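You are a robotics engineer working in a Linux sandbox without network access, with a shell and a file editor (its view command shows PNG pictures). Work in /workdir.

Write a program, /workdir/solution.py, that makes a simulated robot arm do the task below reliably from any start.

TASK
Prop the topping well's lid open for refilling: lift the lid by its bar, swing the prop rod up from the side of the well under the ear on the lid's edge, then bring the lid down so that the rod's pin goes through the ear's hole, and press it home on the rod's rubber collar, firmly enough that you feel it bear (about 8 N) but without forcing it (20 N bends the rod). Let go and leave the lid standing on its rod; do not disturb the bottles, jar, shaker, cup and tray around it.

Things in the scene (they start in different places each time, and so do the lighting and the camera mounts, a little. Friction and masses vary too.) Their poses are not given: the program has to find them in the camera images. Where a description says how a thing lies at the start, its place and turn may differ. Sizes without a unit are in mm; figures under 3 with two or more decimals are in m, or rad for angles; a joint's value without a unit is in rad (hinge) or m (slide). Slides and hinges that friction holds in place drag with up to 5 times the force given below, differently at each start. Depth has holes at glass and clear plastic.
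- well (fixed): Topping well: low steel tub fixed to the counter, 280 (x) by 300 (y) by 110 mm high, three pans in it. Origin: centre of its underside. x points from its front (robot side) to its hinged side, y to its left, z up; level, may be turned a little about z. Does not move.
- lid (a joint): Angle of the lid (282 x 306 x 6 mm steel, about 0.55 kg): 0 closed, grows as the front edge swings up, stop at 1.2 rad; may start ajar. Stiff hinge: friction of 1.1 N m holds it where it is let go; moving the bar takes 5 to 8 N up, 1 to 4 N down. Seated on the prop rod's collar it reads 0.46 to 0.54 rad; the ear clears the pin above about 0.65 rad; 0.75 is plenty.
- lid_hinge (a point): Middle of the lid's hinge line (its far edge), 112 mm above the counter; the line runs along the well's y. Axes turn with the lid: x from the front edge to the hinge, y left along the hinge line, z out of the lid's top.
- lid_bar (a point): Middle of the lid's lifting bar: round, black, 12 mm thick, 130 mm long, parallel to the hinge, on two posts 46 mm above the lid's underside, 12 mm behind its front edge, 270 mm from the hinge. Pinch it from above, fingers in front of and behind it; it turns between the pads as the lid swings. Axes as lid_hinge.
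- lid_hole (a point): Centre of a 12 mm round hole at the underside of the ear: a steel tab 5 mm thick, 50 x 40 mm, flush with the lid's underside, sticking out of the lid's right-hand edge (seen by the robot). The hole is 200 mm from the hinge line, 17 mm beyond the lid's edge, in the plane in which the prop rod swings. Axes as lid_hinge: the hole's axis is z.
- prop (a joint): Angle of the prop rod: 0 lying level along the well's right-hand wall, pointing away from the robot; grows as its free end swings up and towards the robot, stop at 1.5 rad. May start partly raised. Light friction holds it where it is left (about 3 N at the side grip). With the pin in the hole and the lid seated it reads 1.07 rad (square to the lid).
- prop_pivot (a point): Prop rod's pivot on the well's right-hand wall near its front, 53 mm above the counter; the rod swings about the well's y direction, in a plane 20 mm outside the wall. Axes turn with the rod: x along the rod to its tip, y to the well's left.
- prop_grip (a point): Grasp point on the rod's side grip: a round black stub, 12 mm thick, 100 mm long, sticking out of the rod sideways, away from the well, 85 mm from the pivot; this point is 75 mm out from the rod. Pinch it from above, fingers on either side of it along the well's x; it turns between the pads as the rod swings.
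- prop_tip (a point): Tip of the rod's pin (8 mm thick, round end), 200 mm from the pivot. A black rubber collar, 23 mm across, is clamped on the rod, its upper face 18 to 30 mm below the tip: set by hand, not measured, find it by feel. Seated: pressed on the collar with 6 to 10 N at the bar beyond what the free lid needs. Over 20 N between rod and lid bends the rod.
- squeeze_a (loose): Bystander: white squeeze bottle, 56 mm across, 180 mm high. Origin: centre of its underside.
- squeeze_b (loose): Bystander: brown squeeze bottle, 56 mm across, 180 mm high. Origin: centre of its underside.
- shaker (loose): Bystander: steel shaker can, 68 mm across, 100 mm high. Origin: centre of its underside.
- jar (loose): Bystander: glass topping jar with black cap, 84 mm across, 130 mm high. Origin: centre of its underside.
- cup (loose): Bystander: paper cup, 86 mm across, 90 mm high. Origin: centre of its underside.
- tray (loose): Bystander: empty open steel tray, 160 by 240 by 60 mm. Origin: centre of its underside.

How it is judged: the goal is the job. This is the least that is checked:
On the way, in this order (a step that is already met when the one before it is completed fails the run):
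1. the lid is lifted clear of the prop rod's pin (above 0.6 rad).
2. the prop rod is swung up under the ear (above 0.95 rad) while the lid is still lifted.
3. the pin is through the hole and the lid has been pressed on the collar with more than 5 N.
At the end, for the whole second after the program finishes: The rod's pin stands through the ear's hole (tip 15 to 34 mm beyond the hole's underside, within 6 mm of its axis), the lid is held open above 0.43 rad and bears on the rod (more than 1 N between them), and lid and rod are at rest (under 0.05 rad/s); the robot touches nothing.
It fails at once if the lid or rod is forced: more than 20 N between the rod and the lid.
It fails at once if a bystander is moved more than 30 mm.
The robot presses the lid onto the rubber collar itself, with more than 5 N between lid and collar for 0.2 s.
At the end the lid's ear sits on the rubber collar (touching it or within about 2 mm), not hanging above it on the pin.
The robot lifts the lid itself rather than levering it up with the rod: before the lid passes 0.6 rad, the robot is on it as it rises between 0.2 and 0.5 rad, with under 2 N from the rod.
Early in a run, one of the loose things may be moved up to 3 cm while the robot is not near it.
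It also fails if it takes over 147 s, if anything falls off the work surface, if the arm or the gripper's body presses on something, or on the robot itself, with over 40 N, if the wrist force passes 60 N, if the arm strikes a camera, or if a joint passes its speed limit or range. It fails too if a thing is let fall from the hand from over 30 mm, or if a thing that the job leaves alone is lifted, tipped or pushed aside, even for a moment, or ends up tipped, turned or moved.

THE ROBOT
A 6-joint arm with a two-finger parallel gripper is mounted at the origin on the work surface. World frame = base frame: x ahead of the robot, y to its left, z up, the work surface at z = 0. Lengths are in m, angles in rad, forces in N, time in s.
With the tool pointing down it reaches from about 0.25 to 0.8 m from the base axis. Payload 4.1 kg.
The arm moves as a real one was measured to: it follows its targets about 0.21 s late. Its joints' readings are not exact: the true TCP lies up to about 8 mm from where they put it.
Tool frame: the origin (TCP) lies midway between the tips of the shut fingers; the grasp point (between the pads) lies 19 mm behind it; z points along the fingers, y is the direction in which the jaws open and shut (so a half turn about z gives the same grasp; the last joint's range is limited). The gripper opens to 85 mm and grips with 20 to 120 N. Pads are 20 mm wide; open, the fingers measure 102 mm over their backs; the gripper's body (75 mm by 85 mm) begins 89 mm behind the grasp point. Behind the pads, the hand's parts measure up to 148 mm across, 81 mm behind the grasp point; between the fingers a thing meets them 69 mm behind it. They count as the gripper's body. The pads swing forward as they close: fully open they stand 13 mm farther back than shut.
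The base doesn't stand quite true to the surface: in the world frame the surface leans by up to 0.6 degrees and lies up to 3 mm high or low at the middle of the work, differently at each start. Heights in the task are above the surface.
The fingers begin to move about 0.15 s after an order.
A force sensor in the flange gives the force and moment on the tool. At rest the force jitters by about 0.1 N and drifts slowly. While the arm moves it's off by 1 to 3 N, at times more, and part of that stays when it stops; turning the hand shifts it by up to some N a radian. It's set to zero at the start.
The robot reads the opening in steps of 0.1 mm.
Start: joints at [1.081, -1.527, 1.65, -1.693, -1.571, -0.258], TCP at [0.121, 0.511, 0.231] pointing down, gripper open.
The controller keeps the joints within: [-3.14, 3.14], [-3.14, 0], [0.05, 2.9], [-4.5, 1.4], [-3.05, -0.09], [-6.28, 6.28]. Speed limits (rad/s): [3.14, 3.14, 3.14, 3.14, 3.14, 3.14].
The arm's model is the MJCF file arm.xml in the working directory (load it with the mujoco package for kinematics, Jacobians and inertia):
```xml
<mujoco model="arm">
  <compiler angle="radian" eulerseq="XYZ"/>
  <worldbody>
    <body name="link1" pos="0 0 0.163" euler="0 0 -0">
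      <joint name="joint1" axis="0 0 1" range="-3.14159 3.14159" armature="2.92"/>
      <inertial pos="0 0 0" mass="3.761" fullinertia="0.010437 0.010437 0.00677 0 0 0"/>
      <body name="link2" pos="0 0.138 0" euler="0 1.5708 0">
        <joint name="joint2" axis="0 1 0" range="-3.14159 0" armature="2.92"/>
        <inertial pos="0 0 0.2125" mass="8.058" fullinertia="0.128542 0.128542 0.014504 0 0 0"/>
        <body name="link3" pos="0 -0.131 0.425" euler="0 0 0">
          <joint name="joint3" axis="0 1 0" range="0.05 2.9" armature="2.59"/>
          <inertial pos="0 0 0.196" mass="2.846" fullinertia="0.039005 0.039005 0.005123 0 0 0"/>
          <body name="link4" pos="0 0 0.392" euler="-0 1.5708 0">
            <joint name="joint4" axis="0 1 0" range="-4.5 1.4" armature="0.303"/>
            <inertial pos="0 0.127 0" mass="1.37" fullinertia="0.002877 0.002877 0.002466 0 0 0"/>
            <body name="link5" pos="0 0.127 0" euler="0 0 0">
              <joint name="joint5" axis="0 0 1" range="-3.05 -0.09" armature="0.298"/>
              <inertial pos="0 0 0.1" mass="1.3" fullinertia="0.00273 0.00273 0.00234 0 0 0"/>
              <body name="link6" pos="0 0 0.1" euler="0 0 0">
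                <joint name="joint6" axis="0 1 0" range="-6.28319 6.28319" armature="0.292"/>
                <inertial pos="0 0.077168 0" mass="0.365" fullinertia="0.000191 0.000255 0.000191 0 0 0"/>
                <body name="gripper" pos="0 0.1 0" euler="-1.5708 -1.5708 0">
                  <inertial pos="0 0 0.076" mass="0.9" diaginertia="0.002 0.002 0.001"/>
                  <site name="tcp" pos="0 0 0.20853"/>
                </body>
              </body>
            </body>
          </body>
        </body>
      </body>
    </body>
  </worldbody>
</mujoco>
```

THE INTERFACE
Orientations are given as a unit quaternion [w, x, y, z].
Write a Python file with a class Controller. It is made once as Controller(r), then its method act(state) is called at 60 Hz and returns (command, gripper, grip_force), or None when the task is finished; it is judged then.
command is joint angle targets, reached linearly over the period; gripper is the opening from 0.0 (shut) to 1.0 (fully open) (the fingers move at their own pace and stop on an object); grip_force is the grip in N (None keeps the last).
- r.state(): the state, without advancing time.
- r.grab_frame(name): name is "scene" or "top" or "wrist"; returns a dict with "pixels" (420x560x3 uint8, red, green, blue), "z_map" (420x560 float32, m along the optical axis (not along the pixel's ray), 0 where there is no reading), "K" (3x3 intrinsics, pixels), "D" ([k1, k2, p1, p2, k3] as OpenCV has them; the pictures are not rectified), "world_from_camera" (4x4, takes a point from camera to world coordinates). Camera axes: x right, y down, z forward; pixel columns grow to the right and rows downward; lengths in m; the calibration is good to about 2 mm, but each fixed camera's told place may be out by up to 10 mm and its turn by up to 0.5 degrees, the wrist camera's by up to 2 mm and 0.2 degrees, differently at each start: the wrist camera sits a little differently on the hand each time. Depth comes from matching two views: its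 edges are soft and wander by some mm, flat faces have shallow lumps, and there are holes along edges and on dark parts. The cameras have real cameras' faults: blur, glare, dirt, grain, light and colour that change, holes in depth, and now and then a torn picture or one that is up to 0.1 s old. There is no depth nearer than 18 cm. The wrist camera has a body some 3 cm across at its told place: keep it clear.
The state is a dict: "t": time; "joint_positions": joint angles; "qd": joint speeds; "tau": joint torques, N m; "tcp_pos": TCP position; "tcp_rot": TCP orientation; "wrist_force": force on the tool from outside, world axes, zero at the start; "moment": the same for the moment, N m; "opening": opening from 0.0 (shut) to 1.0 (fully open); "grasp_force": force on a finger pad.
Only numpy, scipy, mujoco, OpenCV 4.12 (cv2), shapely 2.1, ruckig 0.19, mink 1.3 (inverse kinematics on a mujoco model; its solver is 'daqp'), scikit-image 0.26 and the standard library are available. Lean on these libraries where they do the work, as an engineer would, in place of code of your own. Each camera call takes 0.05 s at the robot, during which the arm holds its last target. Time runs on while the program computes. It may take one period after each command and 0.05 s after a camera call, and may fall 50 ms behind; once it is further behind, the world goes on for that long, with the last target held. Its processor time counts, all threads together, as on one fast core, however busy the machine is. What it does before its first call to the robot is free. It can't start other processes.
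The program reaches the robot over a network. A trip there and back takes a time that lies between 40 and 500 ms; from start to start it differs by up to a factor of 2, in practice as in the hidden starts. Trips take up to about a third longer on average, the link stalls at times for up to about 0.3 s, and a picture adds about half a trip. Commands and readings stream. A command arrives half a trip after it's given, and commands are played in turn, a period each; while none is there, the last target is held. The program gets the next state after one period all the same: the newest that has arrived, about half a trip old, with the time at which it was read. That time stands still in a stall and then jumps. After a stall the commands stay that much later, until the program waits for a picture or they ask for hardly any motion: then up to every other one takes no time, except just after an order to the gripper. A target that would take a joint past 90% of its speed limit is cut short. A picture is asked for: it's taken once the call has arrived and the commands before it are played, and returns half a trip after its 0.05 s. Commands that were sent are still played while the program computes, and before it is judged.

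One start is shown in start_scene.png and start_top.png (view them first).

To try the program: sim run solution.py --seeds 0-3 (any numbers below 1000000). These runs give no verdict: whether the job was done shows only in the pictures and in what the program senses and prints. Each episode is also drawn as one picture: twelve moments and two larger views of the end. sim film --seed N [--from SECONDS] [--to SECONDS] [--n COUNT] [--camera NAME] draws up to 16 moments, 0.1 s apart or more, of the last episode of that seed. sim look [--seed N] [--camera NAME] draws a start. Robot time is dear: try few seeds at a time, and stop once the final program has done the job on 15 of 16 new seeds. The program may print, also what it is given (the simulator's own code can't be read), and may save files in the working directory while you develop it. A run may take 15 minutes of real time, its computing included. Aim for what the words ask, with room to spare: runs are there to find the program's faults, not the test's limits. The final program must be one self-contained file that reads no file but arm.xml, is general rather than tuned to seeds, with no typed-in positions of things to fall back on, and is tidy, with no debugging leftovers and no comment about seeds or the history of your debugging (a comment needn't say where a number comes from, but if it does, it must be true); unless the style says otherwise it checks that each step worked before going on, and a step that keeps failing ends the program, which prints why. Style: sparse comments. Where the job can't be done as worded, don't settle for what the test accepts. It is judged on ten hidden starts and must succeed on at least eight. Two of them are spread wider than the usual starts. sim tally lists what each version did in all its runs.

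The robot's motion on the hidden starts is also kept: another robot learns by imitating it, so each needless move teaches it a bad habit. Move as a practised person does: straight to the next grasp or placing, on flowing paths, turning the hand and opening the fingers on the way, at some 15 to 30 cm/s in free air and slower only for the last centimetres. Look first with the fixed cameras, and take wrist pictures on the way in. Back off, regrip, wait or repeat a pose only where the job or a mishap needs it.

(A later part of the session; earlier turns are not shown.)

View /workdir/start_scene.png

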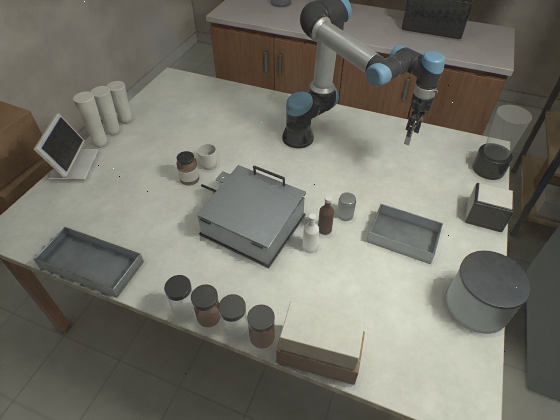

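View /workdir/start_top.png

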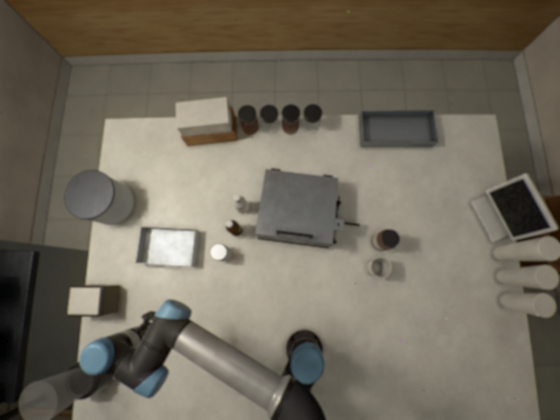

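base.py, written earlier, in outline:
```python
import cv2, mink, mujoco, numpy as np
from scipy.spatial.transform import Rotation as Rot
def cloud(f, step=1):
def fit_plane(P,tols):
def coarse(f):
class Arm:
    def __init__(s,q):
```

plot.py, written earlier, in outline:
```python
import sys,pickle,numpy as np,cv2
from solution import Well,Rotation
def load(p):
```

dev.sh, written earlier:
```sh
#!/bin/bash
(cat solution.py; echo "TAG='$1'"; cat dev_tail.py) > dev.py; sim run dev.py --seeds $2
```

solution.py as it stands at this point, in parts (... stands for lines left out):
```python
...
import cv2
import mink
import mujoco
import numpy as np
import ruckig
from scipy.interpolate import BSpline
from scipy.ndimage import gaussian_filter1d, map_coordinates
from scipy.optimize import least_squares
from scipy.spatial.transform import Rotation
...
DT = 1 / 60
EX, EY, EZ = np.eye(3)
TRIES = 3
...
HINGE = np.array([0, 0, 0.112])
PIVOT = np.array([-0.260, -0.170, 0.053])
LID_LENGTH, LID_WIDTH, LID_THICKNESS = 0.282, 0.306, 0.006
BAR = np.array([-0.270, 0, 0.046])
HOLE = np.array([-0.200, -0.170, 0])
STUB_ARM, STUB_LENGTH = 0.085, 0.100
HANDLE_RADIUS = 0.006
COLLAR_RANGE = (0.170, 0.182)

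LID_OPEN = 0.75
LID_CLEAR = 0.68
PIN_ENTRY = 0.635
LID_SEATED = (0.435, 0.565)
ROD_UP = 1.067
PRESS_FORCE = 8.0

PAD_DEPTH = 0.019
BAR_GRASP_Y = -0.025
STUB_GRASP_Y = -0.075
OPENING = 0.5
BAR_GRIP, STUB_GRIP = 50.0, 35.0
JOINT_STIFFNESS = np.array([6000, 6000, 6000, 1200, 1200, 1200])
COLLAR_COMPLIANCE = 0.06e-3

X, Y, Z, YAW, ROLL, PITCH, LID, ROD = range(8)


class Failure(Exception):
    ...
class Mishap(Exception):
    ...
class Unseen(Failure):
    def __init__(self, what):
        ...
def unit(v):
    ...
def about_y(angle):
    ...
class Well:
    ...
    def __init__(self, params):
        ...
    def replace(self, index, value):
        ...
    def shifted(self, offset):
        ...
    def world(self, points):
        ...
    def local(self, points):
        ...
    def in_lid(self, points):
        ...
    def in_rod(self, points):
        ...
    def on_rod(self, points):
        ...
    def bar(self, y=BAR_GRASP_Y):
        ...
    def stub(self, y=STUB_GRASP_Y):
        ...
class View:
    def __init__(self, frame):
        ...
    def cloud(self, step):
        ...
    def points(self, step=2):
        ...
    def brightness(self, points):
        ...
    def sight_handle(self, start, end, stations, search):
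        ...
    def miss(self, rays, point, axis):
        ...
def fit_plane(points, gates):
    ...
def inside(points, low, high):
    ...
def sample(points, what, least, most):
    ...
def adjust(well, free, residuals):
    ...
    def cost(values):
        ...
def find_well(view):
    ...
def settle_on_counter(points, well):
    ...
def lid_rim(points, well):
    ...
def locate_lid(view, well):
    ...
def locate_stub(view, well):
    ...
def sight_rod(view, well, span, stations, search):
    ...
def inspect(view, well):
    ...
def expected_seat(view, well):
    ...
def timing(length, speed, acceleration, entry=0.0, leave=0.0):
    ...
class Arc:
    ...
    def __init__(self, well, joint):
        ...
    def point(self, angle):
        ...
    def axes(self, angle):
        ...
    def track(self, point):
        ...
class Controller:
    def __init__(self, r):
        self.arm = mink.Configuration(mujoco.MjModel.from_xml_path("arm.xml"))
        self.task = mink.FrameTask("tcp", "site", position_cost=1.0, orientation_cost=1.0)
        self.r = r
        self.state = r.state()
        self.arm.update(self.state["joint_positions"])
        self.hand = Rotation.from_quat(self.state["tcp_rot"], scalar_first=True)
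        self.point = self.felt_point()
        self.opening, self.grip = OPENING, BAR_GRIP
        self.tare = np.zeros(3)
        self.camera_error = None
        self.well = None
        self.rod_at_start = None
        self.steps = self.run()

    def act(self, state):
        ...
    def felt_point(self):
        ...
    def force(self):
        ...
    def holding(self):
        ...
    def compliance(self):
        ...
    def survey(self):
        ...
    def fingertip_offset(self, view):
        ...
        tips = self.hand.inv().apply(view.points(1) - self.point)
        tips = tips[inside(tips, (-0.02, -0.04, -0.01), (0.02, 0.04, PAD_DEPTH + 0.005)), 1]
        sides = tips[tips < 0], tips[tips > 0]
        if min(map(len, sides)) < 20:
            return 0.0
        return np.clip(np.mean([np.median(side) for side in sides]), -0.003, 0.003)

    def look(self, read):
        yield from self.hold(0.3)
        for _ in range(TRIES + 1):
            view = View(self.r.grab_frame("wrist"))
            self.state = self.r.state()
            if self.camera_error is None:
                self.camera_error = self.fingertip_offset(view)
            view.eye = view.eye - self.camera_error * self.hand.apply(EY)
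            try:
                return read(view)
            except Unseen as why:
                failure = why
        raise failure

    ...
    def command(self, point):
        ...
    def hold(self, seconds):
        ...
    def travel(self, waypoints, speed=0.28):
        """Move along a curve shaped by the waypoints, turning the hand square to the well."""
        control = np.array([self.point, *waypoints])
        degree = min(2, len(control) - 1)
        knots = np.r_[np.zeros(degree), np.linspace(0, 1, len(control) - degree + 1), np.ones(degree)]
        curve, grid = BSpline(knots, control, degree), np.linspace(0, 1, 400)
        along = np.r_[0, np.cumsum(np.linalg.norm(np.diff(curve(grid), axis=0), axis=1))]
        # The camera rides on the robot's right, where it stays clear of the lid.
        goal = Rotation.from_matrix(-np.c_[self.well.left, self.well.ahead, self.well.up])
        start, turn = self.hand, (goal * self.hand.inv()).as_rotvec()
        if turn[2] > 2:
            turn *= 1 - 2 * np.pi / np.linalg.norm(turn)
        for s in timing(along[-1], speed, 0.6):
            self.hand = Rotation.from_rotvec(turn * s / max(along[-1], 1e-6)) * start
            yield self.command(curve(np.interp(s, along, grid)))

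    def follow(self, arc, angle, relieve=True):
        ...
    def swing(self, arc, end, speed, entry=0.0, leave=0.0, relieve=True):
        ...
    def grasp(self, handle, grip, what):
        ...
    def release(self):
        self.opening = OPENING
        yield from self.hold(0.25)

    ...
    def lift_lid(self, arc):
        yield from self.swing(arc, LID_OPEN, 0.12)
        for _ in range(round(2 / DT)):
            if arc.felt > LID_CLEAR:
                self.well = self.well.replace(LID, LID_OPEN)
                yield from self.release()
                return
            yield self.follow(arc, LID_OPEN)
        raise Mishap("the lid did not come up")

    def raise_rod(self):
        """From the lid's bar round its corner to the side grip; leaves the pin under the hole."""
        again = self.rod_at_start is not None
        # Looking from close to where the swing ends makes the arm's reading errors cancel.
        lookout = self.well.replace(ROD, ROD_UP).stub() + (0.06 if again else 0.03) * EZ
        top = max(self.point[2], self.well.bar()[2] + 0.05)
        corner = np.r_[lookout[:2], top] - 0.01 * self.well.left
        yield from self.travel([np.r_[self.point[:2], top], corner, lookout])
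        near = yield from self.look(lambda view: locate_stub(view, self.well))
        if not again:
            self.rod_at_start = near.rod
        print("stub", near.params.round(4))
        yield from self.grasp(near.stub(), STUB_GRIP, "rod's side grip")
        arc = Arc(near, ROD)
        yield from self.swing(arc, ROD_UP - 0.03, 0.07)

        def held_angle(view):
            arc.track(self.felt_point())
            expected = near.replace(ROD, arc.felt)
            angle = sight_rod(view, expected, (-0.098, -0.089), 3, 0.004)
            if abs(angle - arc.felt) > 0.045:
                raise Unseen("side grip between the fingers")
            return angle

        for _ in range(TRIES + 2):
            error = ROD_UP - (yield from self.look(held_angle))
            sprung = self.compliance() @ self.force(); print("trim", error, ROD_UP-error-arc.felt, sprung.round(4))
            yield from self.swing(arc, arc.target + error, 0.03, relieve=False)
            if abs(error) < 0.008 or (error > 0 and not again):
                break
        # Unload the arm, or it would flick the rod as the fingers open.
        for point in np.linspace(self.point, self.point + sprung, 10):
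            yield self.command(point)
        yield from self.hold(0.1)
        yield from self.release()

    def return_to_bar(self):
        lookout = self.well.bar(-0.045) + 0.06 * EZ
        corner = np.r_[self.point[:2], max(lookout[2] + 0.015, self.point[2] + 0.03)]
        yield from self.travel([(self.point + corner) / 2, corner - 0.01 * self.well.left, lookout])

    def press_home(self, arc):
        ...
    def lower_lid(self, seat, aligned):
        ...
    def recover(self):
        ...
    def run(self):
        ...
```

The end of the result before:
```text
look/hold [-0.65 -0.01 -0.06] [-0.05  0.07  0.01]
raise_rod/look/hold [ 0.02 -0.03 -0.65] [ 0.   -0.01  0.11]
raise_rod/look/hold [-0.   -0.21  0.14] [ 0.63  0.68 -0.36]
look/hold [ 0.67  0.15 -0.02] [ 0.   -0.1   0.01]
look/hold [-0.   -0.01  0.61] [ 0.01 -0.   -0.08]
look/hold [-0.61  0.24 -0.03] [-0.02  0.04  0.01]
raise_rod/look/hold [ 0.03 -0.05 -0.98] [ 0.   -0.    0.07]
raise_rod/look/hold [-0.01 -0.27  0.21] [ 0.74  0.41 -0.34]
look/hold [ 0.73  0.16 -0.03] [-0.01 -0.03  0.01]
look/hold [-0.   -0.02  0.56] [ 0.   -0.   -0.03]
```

```bash
cd /workdir; cat > clr.py <<'E'
from solution import *
from base import Arm
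q0=np.array([-0.6396,-1.3326,1.575108,-1.812708,-1.5708,0.890472])
gx,gy=np.meshgrid(np.linspace(-.282,0,60),np.linspace(-.153,-.05,20)); plate=np.c_[gx.ravel(),gy.ravel(),gx.ravel()*0+.006]
ex,ey=np.meshgrid(np.linspace(-.225,-.175,10),np.linspace(-.193,-.153,8)); ear=np.c_[ex.ravel(),ey.ravel(),ex.ravel()*0+.005]
bar=np.array([[-.27,y,.052] for y in np.linspace(-.065,.065,10)]); L=np.vstack([plate,ear,bar])
def seg(P,a,b):
    t=np.clip((P-a)@(b-a)/((b-a)@(b-a)),0,1); return np.linalg.norm(P-a-t[:,None]*(b-a),axis=1).min()
for lid in (.75,.72):
  for lean in (0,.1,.17):
    out=[]
    for cx,cy,yaw in [(.57,.2,-.3),(.57,0,0.05),(.57,-.06,.25),(.57,-.12,.35),(.52,-.15,.45),(.64,-.15,.45)]:
        w=Well([cx+.14*np.cos(yaw),cy+.14*np.sin(yaw),0,yaw,0,0,lid,0]); P=w.world(HINGE+L@about_y(lid).T); res=[]
        R=Rotation.from_rotvec(lean*w.ahead).as_matrix()@-np.c_[w.left,w.ahead,w.up]; a=Arm(q0)
        for rod in (0,.3,.6,1.07):
            p=w.replace(ROD,rod).stub(); a.ik(p+.019*R[:,2],R,20); d=a.c.data; b=lambda n:d.body(n).xpos
            u=unit(b('link6')-b('link5'))
            res.append([seg(P,b('link5')-.03*u,b('link6'))-.041,seg(P,b('link6'),p-.089*R[:,2])-.043,min(seg(P,b('link4'),b('link5'))-.041,seg(P,b('link3'),b('link4'))-.045)])
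        out.append((np.min(res,0)*1e3).round().astype(int))
    print(lid,lean,*out)
E
python clr.py
```

```text
0.75 0 [50 11 78] [22 11 25] [ 7 11  8] [-1 11 -1] [-6 11 -6] [-3 11 -3]
0.75 0.1 [68 30 95] [40 30 40] [23 30 24] [13 30 15] [ 5 30  9] [10 30 13]
0.75 0.17 [ 82  42 107] [53 42 54] [34 42 38] [23 42 31] [15 42 25] [21 42 29]
0.72 0 [54 10 76] [22 10 24] [ 8 10  9] [ 2 10  2] [-1 10 -1] [ 1 10  1]
0.72 0.1 [71 28 94] [40 28 41] [24 28 25] [15 28 18] [10 28 14] [13 28 17]
0.72 0.17 [ 85  39 106] [53 39 54] [35 39 40] [26 39 34] [20 39 29] [24 39 32]
```

```bash
cd /workdir; cat > tear.py <<'E'
import numpy as np, pickle
class Controller:
    def __init__(s,r):
        F=[r.grab_frame('wrist') for _ in range(70)]
        pickle.dump([(f['pixels'],f['z_map']) for f in F],open('data/tear.pkl','wb'))
    def act(s,st): return None
E
sim run tear.py --seeds 4; python - <<'E'
import pickle,numpy as np,cv2
F=pickle.load(open('/workdir/data/tear.pkl','rb')); G=np.array([cv2.GaussianBlur(f[0].mean(2),(0,0),1.5) for f in F]); G/=G.mean((1,2),keepdims=True); M=np.median(G,0)
e=np.array([np.percentile(abs(g-M),99.7) for g in G]); print(e.round(2)); Z=np.array([f[1] for f in F]); MZ=np.median(Z,0); print(np.array([np.mean((abs(z-MZ)>.01)&(z>0)&(MZ>0)) for z in Z]).round(4))
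k=np.argsort(-e)[:3]
cv2.imwrite('/workdir/a.png',np.vstack([np.hstack([F[i][0][...,::-1] for i in k]),np.hstack([cv2.cvtColor(np.clip(128+400*(G[i]-M),0,255).astype(np.uint8),8) for i in k])]))
E
```

View /workdir/a.png

```text
seed 4: stopped at 43.40 s: the program stopped with an error, or used up its computing time (43.4 s)
  peaks (forces smoothed over 0.04 s; joint_speed as a share of its limit): {'wrist_N': 0.04, 'joint_speed': 0.0}
  printed:
    Traceback (most recent call last):
      File "/workdir/tear.py", line 5, in __init__
        pickle.dump([(f['pixels'],f['z_map']) for f in F],open('data/tear.pkl','wb'))
        ~~~~~~~~~~~^^^^^^^^^^^^^^^^^^^^^^^^^^^^^^^^^^^^^^^^^^^^^^^^^^^^^^^^^^^^^^^^^^
    OSError: [Errno 27] File too large
1 run
Traceback (most recent call last):
  File "<stdin>", line 2, in <module>
_pickle.UnpicklingError: pickle data was truncated
```

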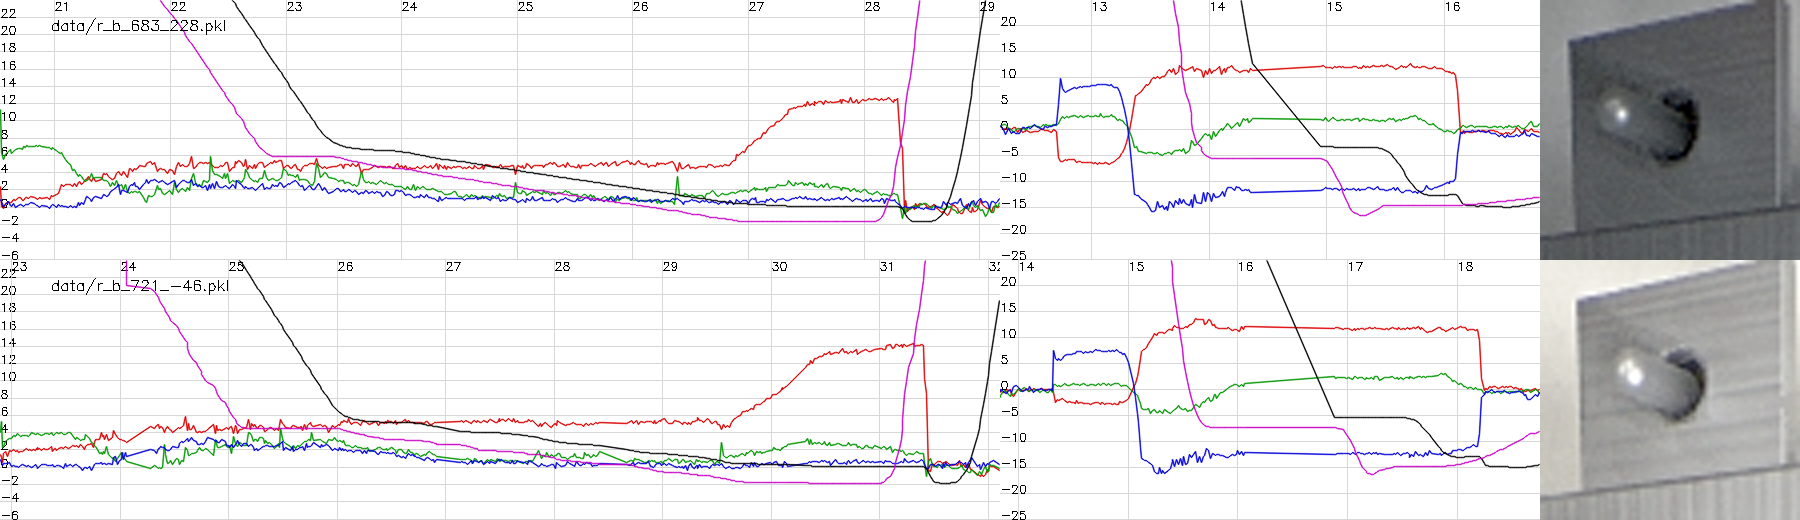

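```bash
cd /workdir; ls -la data/tear.pkl; python - <<'E'
import pickle,numpy as np,cv2
u=pickle._Unpickler(open('/workdir/data/tear.pkl','rb'))
try: u.load()
except Exception as e: print(type(e))
A=[v for v in u.memo.values() if isinstance(v,np.ndarray)]; F=[a for a in A if a.shape==(420,560,3)]; Z=np.array([a for a in A if a.shape==(420,560)]); print(len(F))
G=np.array([cv2.GaussianBlur(f.mean(2),(0,0),1.5) for f in F]); G/=G.mean((1,2),keepdims=True); M=np.median(G,0)
e=np.array([np.percentile(abs(g-M),99.7) for g in G]); print(e.round(2)); MZ=np.median(Z,0); print(np.array([np.mean((abs(z-MZ)>.01)&(z>0)&(MZ>0)) for z in Z]).round(4))
k=np.argsort(-e)[:3]
cv2.imwrite('/workdir/a.png',np.vstack([np.hstack([F[i][...,::-1] for i in k]),np.hstack([cv2.cvtColor(np.clip(128+400*(G[i]-M),0,255).astype(np.uint8),8) for i in k])]))
E
```

View /workdir/a.png

```text
-rw-r--r-- 1 agent agent 67108864 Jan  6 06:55 data/tear.pkl
<class 'EOFError'>
41
[0.01 0.02 0.01 0.01 0.01 0.01 0.02 0.01 0.02 0.01 0.01 0.01 0.01 0.01
 0.01 0.01 0.01 0.01 0.01 0.01 0.02 0.01 0.01 0.01 0.01 0.01 0.01 0.01
 0.01 0.01 0.01 0.02 0.01 0.02 0.01 0.01 0.01 0.01 0.01 0.01 0.01]
[0.0003 0.0003 0.0003 0.0002 0.0005 0.0004 0.0004 0.0005 0.0004 0.0003
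 0.0004 0.0004 0.0004 0.0004 0.0004 0.0004 0.0003 0.0003 0.0004 0.0003
 0.0003 0.0005 0.0004 0.0003 0.0004 0.0004 0.0005 0.0003 0.0004 0.0005
 0.0003 0.0004 0.0004 0.0004 0.0003 0.0003 0.0003 0.0005 0.0004 0.0003]
```

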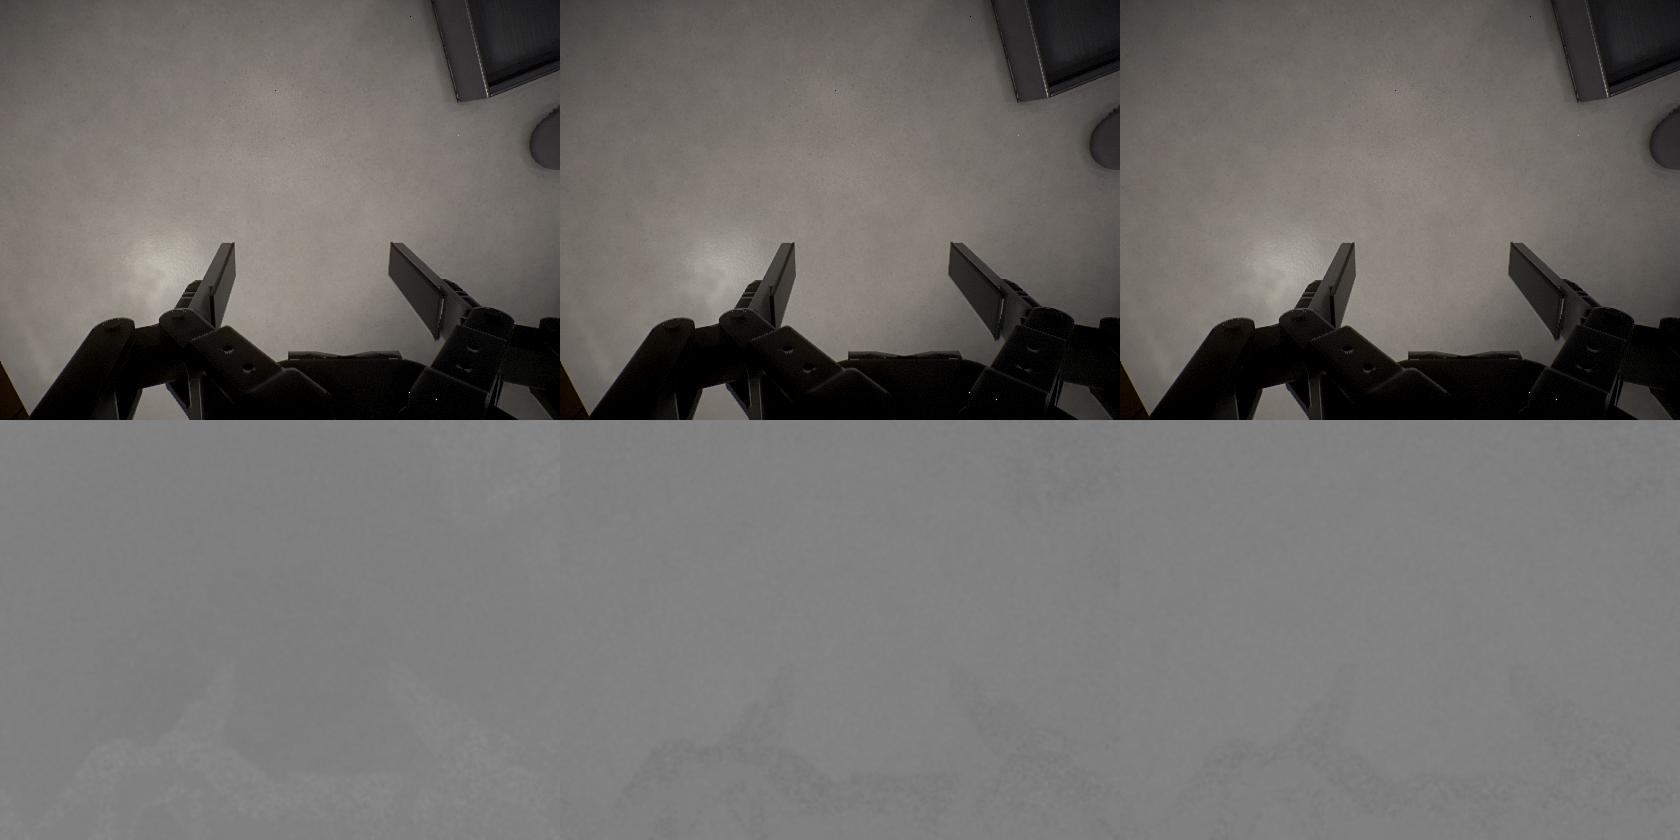

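```bash
cd /workdir; rm data/tear.pkl; python - <<'E'
s=open('solution.py').read()
def rep(a,b):
    global s
    assert a in s,a
    s=s.replace(a,b)
rep("LID_OPEN = 0.75","LID_OPEN = 0.73")
rep("LID_CLEAR = 0.68","LID_CLEAR = 0.675")
rep("STUB_GRASP_Y = -0.075\n","STUB_GRASP_Y = -0.075\nSTUB_LEAN = 0.14  # away from the well, so that the wrist clears the raised lid\n")
rep("        self.tare = np.zeros(3)\n","        self.lean = 0.0\n        self.tare = np.zeros(3)\n")
rep("""        goal = Rotation.from_matrix(-np.c_[self.well.left, self.well.ahead, self.well.up])
""","""        upright = Rotation.from_matrix(-np.c_[self.well.left, self.well.ahead, self.well.up])
        goal = Rotation.from_rotvec(self.lean * self.well.ahead) * upright
""")
rep("        yield from self.travel([np.r_[self.point[:2], top], corner, lookout])","        self.lean = STUB_LEAN\n        yield from self.travel([np.r_[self.point[:2], top], corner, lookout])")
rep("        yield from self.travel([(self.point + corner) / 2,","        self.lean = 0.0\n        yield from self.travel([(self.point + corner) / 2,")
rep("""    def look(self, read):
        yield from self.hold(0.3)""","""    def look(self, read, settle=0.3):
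        yield from self.hold(settle)""")
rep("self.look(held_angle))","self.look(held_angle, settle=0.4))")
rep("""            sprung = self.compliance() @ self.force(); print("trim", error, ROD_UP-error-arc.felt, sprung.round(4))
""","""            print("trim", error, ROD_UP-error-arc.felt, self.force())
""")
a=s.index("        # Unload the arm"); b=s.index("        yield from self.release()",a)
s=s[:a]+"        yield from self.hold(0.25)\n"+s[b:]
open('solution.py','w').write(s)
E
./dev.sh c 4-9 | grep -v drawn; python press.py data/r_c*
```

View /workdir/a.png

```text
seed 4: ran (31.71 s, 0.28 s of it while the program computed)
  peaks (forces smoothed over 0.04 s; joint_speed as a share of its limit): {'wrist_N': 16.32, 'joint_speed': 0.38}
  printed:
    lid [ 0.7288  0.1302  0.0063 -0.1934 -0.0022 -0.0064  0.0385  0.    ] 0.0007620005932509714
    stub [ 0.7232  0.1256  0.0049 -0.1934 -0.0083 -0.0061  0.73    0.0571]
    trim 0.037332343458093886 -0.0004337721742124767 [10.9197  1.7763 -8.32  ]
    check [ 0.7277  0.1278  0.0045 -0.1915 -0.0034 -0.006   0.7265  1.067 ] 0.0009770247464497839
    press 0.5068586557117364 0.5038598348215909
    final [ 0.7275  0.1284  0.0052 -0.1959 -0.0028 -0.0061  0.5062  1.067 ] -0.020345868712718262
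    Done: the lid stands on its rod at 0.51 rad
    data/r_c_719_125.pkl
seed 5: ran (31.86 s, 0.24 s of it while the program computed)
  peaks (forces smoothed over 0.04 s; joint_speed as a share of its limit): {'wrist_N': 20.01, 'joint_speed': 0.27}
  printed:
    lid [ 0.7035  0.0376  0.0082 -0.096   0.0046 -0.0094  0.0819  0.    ] 0.0011332719106299828
    stub [ 0.6984  0.0321  0.0046 -0.096  -0.     -0.0089  0.73   -0.0018]
    trim 0.03898228430866846 -0.0008633973676714923 [ 10.7876   0.8761 -13.5379]
    check [ 0.7043  0.0343  0.0081 -0.1059  0.0037 -0.0098  0.7236  1.067 ] -0.01535890652287386
    press 0.5092211033929974 0.5048598547696964
    final [ 0.7054  0.0361  0.0084 -0.0974  0.0046 -0.01    0.4975  1.067 ] 0.02397931219749405
    Done: the lid stands on its rod at 0.50 rad
    data/r_c_700_28.pkl
seed 6: ran (34.03 s, 0.22 s of it while the program computed)
  peaks (forces smoothed over 0.04 s; joint_speed as a share of its limit): {'wrist_N': 14.69, 'joint_speed': 0.26}
  printed:
    lid [ 0.7452  0.0317  0.0088 -0.0509 -0.0015 -0.0041  0.0162  0.    ] 0.002620732808535838
    stub [ 0.741   0.0265  0.0068 -0.0509 -0.0056 -0.0041  0.73    0.11  ]
    trim 0.05244264619103367 -0.013662155590860703 [11.008   1.4324 -5.3002]
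    check [ 0.7455  0.0303  0.0074 -0.0445 -0.0015 -0.0043  0.7275  1.067 ] 0.009555643287209259
    press 0.5031504106988984 0.507859914614013
    final [ 0.745   0.0309  0.008  -0.0497 -0.0013 -0.0043  0.5061  1.067 ] -0.014067777862005304
    Done: the lid stands on its rod at 0.51 rad
    data/r_c_740_20.pkl
seed 7: ran (30.94 s, 0.21 s of it while the program computed)
  peaks (forces smoothed over 0.04 s; joint_speed as a share of its limit): {'wrist_N': 16.34, 'joint_speed': 0.25}
  printed:
    lid [ 0.7287 -0.0295  0.0068 -0.1218  0.005  -0.014   0.0677  0.    ] 0.00038930318797340477
    stub [ 0.7237 -0.0337  0.0056 -0.1218  0.0013 -0.0135  0.73    0.13  ]
    trim 0.03727894969385748 0.00129916289275811 [ 9.8591  1.7723 -8.0367]
    check [ 0.7279 -0.0305  0.0054 -0.1143  0.0045 -0.014   0.7245  1.067 ] 0.008293654884676371
    press 0.5057507675275251 0.5028598148734853
    final [ 0.7272 -0.0306  0.0059 -0.1214  0.005  -0.0138  0.5076  1.067 ] -0.023985971060680233
    Done: the lid stands on its rod at 0.51 rad
    data/r_c_725_-38.pkl
seed 8: ran (34.4 s, 0.17 s of it while the program computed)
  peaks (forces smoothed over 0.04 s; joint_speed as a share of its limit): {'wrist_N': 13.75, 'joint_speed': 0.24}
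  printed:
    lid [ 0.726   0.0526  0.0047  0.1548 -0.005  -0.0043  0.0641  0.    ] 0.00057362626666356
    stub [ 0.7234  0.0481  0.0029  0.1548 -0.0078 -0.0045  0.73    0.1134]
    trim 0.040627345132298265 -0.0032514575798803236 [ 6.4535  2.9428 -6.3431]
    check [ 0.726   0.0518  0.0037  0.1573 -0.0048 -0.0049  0.7263  1.067 ] -0.0008203710017309351
    press 0.5100297118497743 0.5088599345621186
    final [ 0.7258  0.0519  0.0043  0.1554 -0.0045 -0.0048  0.5097  1.067 ] -0.014408858332483065
    Done: the lid stands on its rod at 0.51 rad
    data/r_c_725_38.pkl
seed 9: ran (34.53 s, 0.16 s of it while the program computed)
  peaks (forces smoothed over 0.04 s; joint_speed as a share of its limit): {'wrist_N': 19.93, 'joint_speed': 0.27}
  printed:
    lid [ 0.7028 -0.0653  0.0055  0.1519 -0.0117 -0.0015  0.0916  0.    ] 0.0014682308372827337
    stub [ 0.6987 -0.069   0.0027  0.1519 -0.0136 -0.0018  0.73    0.02  ]
    trim 0.04295593342082671 0.0012985263921823087 [ 10.8778   1.512  -12.9026]
    check [ 0.7029 -0.0669  0.0047  0.1501 -0.0118 -0.0021  0.7249  1.067 ] -0.007911700662213583
    press 0.49591003857308136 0.49085963226299095
    final [ 0.7029 -0.0662  0.0051  0.1489 -0.0117 -0.0016  0.4907  1.067 ] -0.011470047954101448
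    Done: the lid stands on its rod at 0.49 rad
    data/r_c_712_-69.pkl
6 run
c_700_28.pkl base 3.8 free 3.1 peak 7.1 end 6.9  >5N 1.12s entry bump 1.2 creep 4.6s  4.3mm total 29.7s
c_712_-69.pkl base 4.1 free 3.6 peak 7.8 end 7.6  >5N 1.24s entry bump 0.9 creep 4.9s  4.1mm total 32.1s
c_719_125.pkl base 4.0 free 3.7 peak 8.0 end 7.9  >5N 1.05s entry bump 1.0 creep 4.4s  4.7mm total 29.5s
c_725_-38.pkl base 4.8 free 3.8 peak 8.1 end 7.9  >5N 0.99s entry bump 1.3 creep 4.1s  4.7mm total 28.9s
c_725_38.pkl base 4.6 free 4.0 peak 8.5 end 8.2  >5N 1.12s entry bump 1.6 creep 5.4s  5.2mm total 32.0s
c_740_20.pkl base 5.2 free 4.0 peak 7.9 end 7.8  >5N 1.09s entry bump 1.2 creep 5.6s  6.8mm total 31.8s
```

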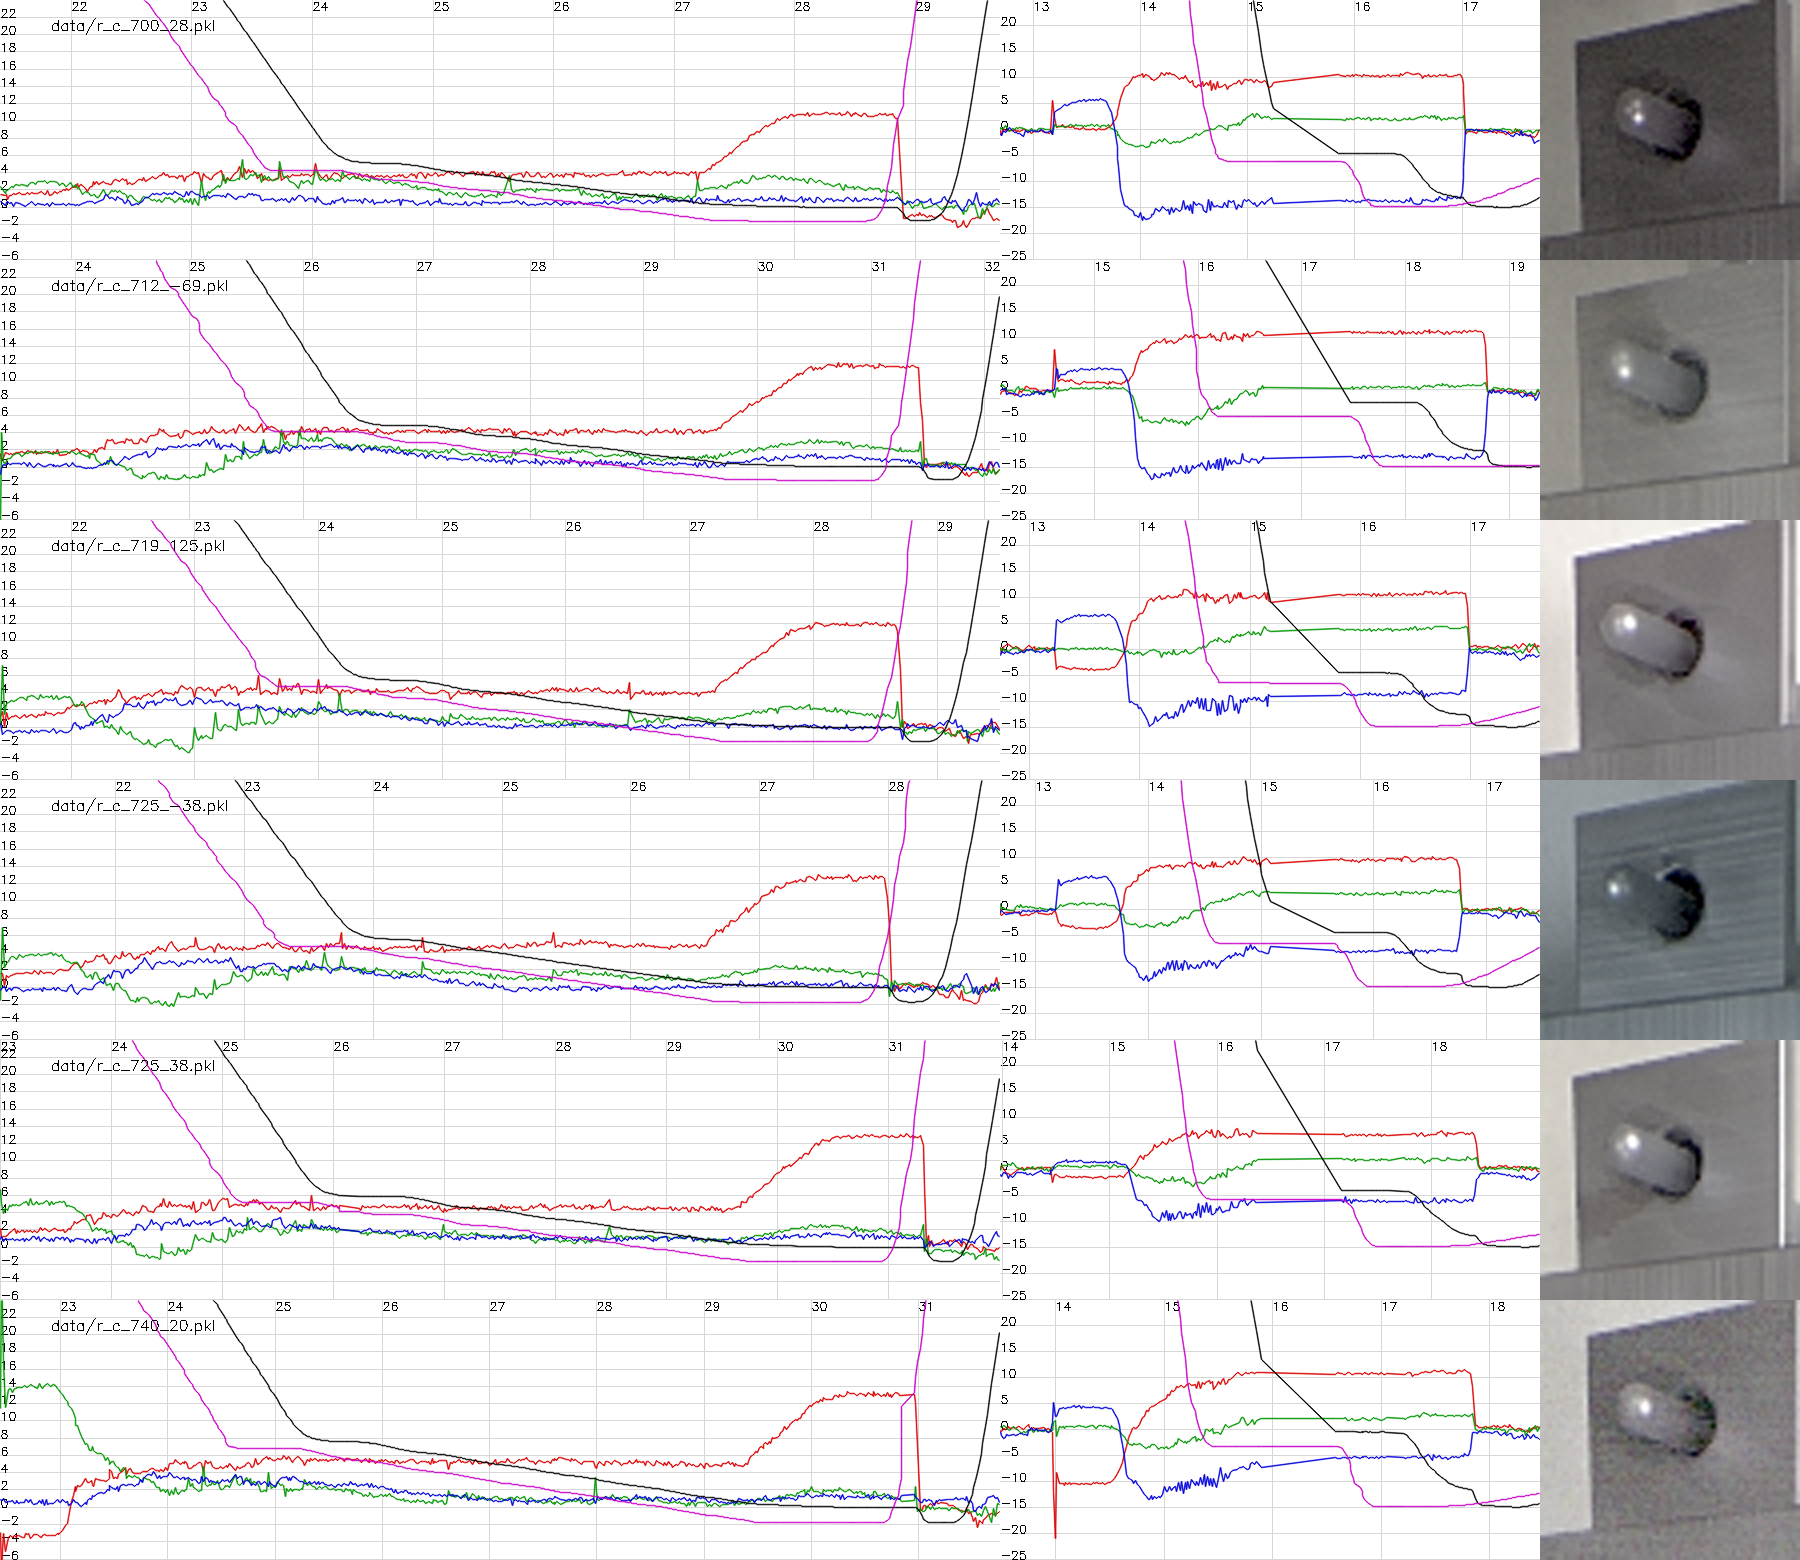

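```bash
cd /workdir; cat > an3.py <<'E'
from plot import *
from solution import *
import glob
np.set_printoptions(precision=2,suppress=True,linewidth=170)
ims=[]
for p in sorted(glob.glob('data/r_[bc]*')):
    d=load(p); fr=d['frames']; print(p); row=[]
    for k in (1,2,4,5):
        n,i,f,s=fr[k]; v=View(f); R=Rotation.from_quat(s['tcp_rot'],scalar_first=True)
        v.eye=s['tcp_pos']+R.apply([.069737,-.016178,-.188626])
        Q=R.inv().apply(v.points(1)-s['tcp_pos']); Q=Q[inside(Q,(-.02,-.04,-.029),(.02,.04,.005))]; Q2=Q[(Q[:,0]>.004)&(Q[:,2]<-.005)]
        m=[np.median(Q[g*Q[:,1]>0,1])*1e3 for g in(-1,1)]; m2=[np.median(Q2[g*Q2[:,1]>0,1])*1e3 for g in(-1,1)]
        msg=''
        if k!=2:
            v=View(f); w=locate_lid(v,Well(d['cmd'][i-1][3])); r=v.sight_handle(w.bar(-.052),w.bar(.035),9,.004); msg='yaw %.4f %s'%(w.params[3],v.miss(r,w.bar(),w.left)*1e3)
            Xg,Yg=np.meshgrid(np.arange(-.025,.025,.00033),np.arange(-.07,.06,.00033)); g=np.nan_to_num(v.brightness(w.bar(0)+Xg[...,None]*w.ahead+Yg[...,None]*w.left)); row.append((255*(g/g.max())**.6).astype(np.uint8))
        print(k,'tips %.2f %.2f n %d %d'%(np.mean(m),np.mean(m2),(Q[:,1]<0).sum(),(Q[:,1]>0).sum()),msg)
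    ims.append(np.hstack(row))
cv2.imwrite('a.png',np.vstack([np.hstack(ims[:4]),np.hstack(ims[4:])]))
E
python an3.py
```

View /workdir/a.png

```text
data/r_b_683_228.pkl
1 tips -0.08 -0.76 n 140 98 yaw 0.2350 [-0.1  -0.05 -0.05 -0.    0.05  0.05 -0.   -0.    0.05]
2 tips -0.94 -1.15 n 103 98 
4 tips -0.78 -0.99 n 109 110 yaw 0.2376 [-0.1  -0.    0.05  0.   -0.05  0.05  0.05 -0.1  -0.1 ]
5 tips -0.89 -1.01 n 112 100 yaw 0.2372 [ 0.05  0.05 -0.   -0.05 -0.   -0.   -0.    0.05 -0.05]
data/r_b_721_-46.pkl
1 tips 0.95 1.01 n 102 106 yaw -0.2277 [ 0.05 -0.05 -0.1   0.    0.05  0.05  0.05  0.    0.1 ]
2 tips 0.79 0.62 n 98 104 
4 tips 0.89 0.84 n 99 117 yaw -0.2289 [ 0.    0.    0.05  0.1   0.05  0.   -0.05 -0.1  -0.  ]
5 tips 0.94 0.76 n 105 113 yaw -0.2282 [ 0.05  0.05  0.05 -0.1  -0.1  -0.05 -0.1   0.    0.05]
data/r_c_700_28.pkl
1 tips 0.97 0.75 n 103 95 yaw -0.0961 [-0.    0.    0.    0.   -0.   -0.   -0.1  -0.15 -0.15]
2 tips 0.38 0.11 n 111 81 
4 tips 0.80 0.54 n 116 102 yaw -0.1057 [-0.5  -0.35 -0.35 -0.25 -0.15 -0.05  0.   -0.05  0.05]
5 tips 0.87 0.77 n 111 79 yaw -0.0974 [-0.05 -0.05  0.05  0.05 -0.   -0.    0.05 -0.05 -0.15]
data/r_c_712_-69.pkl
1 tips 1.42 1.19 n 103 100 yaw 0.1519 [ 0.05  0.05  0.1   0.05  0.    0.   -0.    0.05 -0.05]
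2 tips 1.22 1.17 n 108 99 
4 tips 1.02 0.88 n 104 102 yaw 0.1507 [ 0.1   0.05 -0.1   0.2   0.    0.05 -0.2  -0.15  0.1 ]
5 tips 1.19 1.13 n 107 97 yaw 0.1492 [-0.05  0.05  0.1   0.1  -0.05 -0.05  0.05 -0.1  -0.  ]
data/r_c_719_125.pkl
1 tips 0.48 0.35 n 120 108 yaw -0.1935 [ 0.2   0.15  0.1  -0.05 -0.05 -0.05 -0.1  -0.1  -0.1 ]
2 tips 0.25 -0.07 n 117 113 
4 tips 0.27 -0.04 n 114 114 yaw -0.1915 [ 0.25  0.1   0.15  0.15  0.05  0.15 -0.05 -0.15 -0.1 ]
5 tips 0.22 0.11 n 115 125 yaw -0.1963 [ 0.05  0.1  -0.   -0.    0.05  0.05  0.05 -0.   -0.15]
data/r_c_725_-38.pkl
1 tips 0.18 0.02 n 90 113 yaw -0.1221 [0.05 0.05 0.1  0.05 0.   0.05 0.1  0.1  0.  ]
2 tips -0.24 -0.43 n 86 104 
4 tips -0.17 -0.37 n 90 102 yaw -0.1154 [ 0.4   0.3   0.3   0.2   0.1   0.05 -0.   -0.1  -0.1 ]
5 tips -0.04 -0.14 n 98 110 yaw -0.1212 [ 0.05  0.15  0.05  0.    0.05  0.    0.   -0.05  0.  ]
data/r_c_725_38.pkl
1 tips 0.32 0.24 n 104 95 yaw 0.1547 [-0.05  0.   -0.05  0.05  0.05 -0.05  0.1   0.05  0.05]
2 tips -0.33 -0.48 n 101 98 
4 tips -0.30 -0.60 n 106 101 yaw 0.1571 [ 0.25  0.1   0.05  0.1  -0.05 -0.05  0.05  0.   -0.2 ]
5 tips 0.01 -0.37 n 111 93 yaw 0.1549 [ 0.1   0.05  0.05 -0.   -0.05  0.05  0.05 -0.   -0.1 ]
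data/r_c_740_20.pkl
1 tips 1.82 1.64 n 86 100 yaw -0.0509 [-0.15 -0.1   0.05  0.05 -0.05 -0.05  0.05  0.15  0.1 ]
2 tips 0.88 0.72 n 82 102 
4 tips 0.68 0.53 n 82 102 yaw -0.0453 [ 0.55 -3.    0.3  -4.2   0.2   0.2   0.1  -0.05]
5 tips 0.86 0.81 n 90 95 yaw -0.0492 [ 0.05  0.1   0.05  0.05  0.1  -0.05 -0.05 -0.05 -0.05]
```

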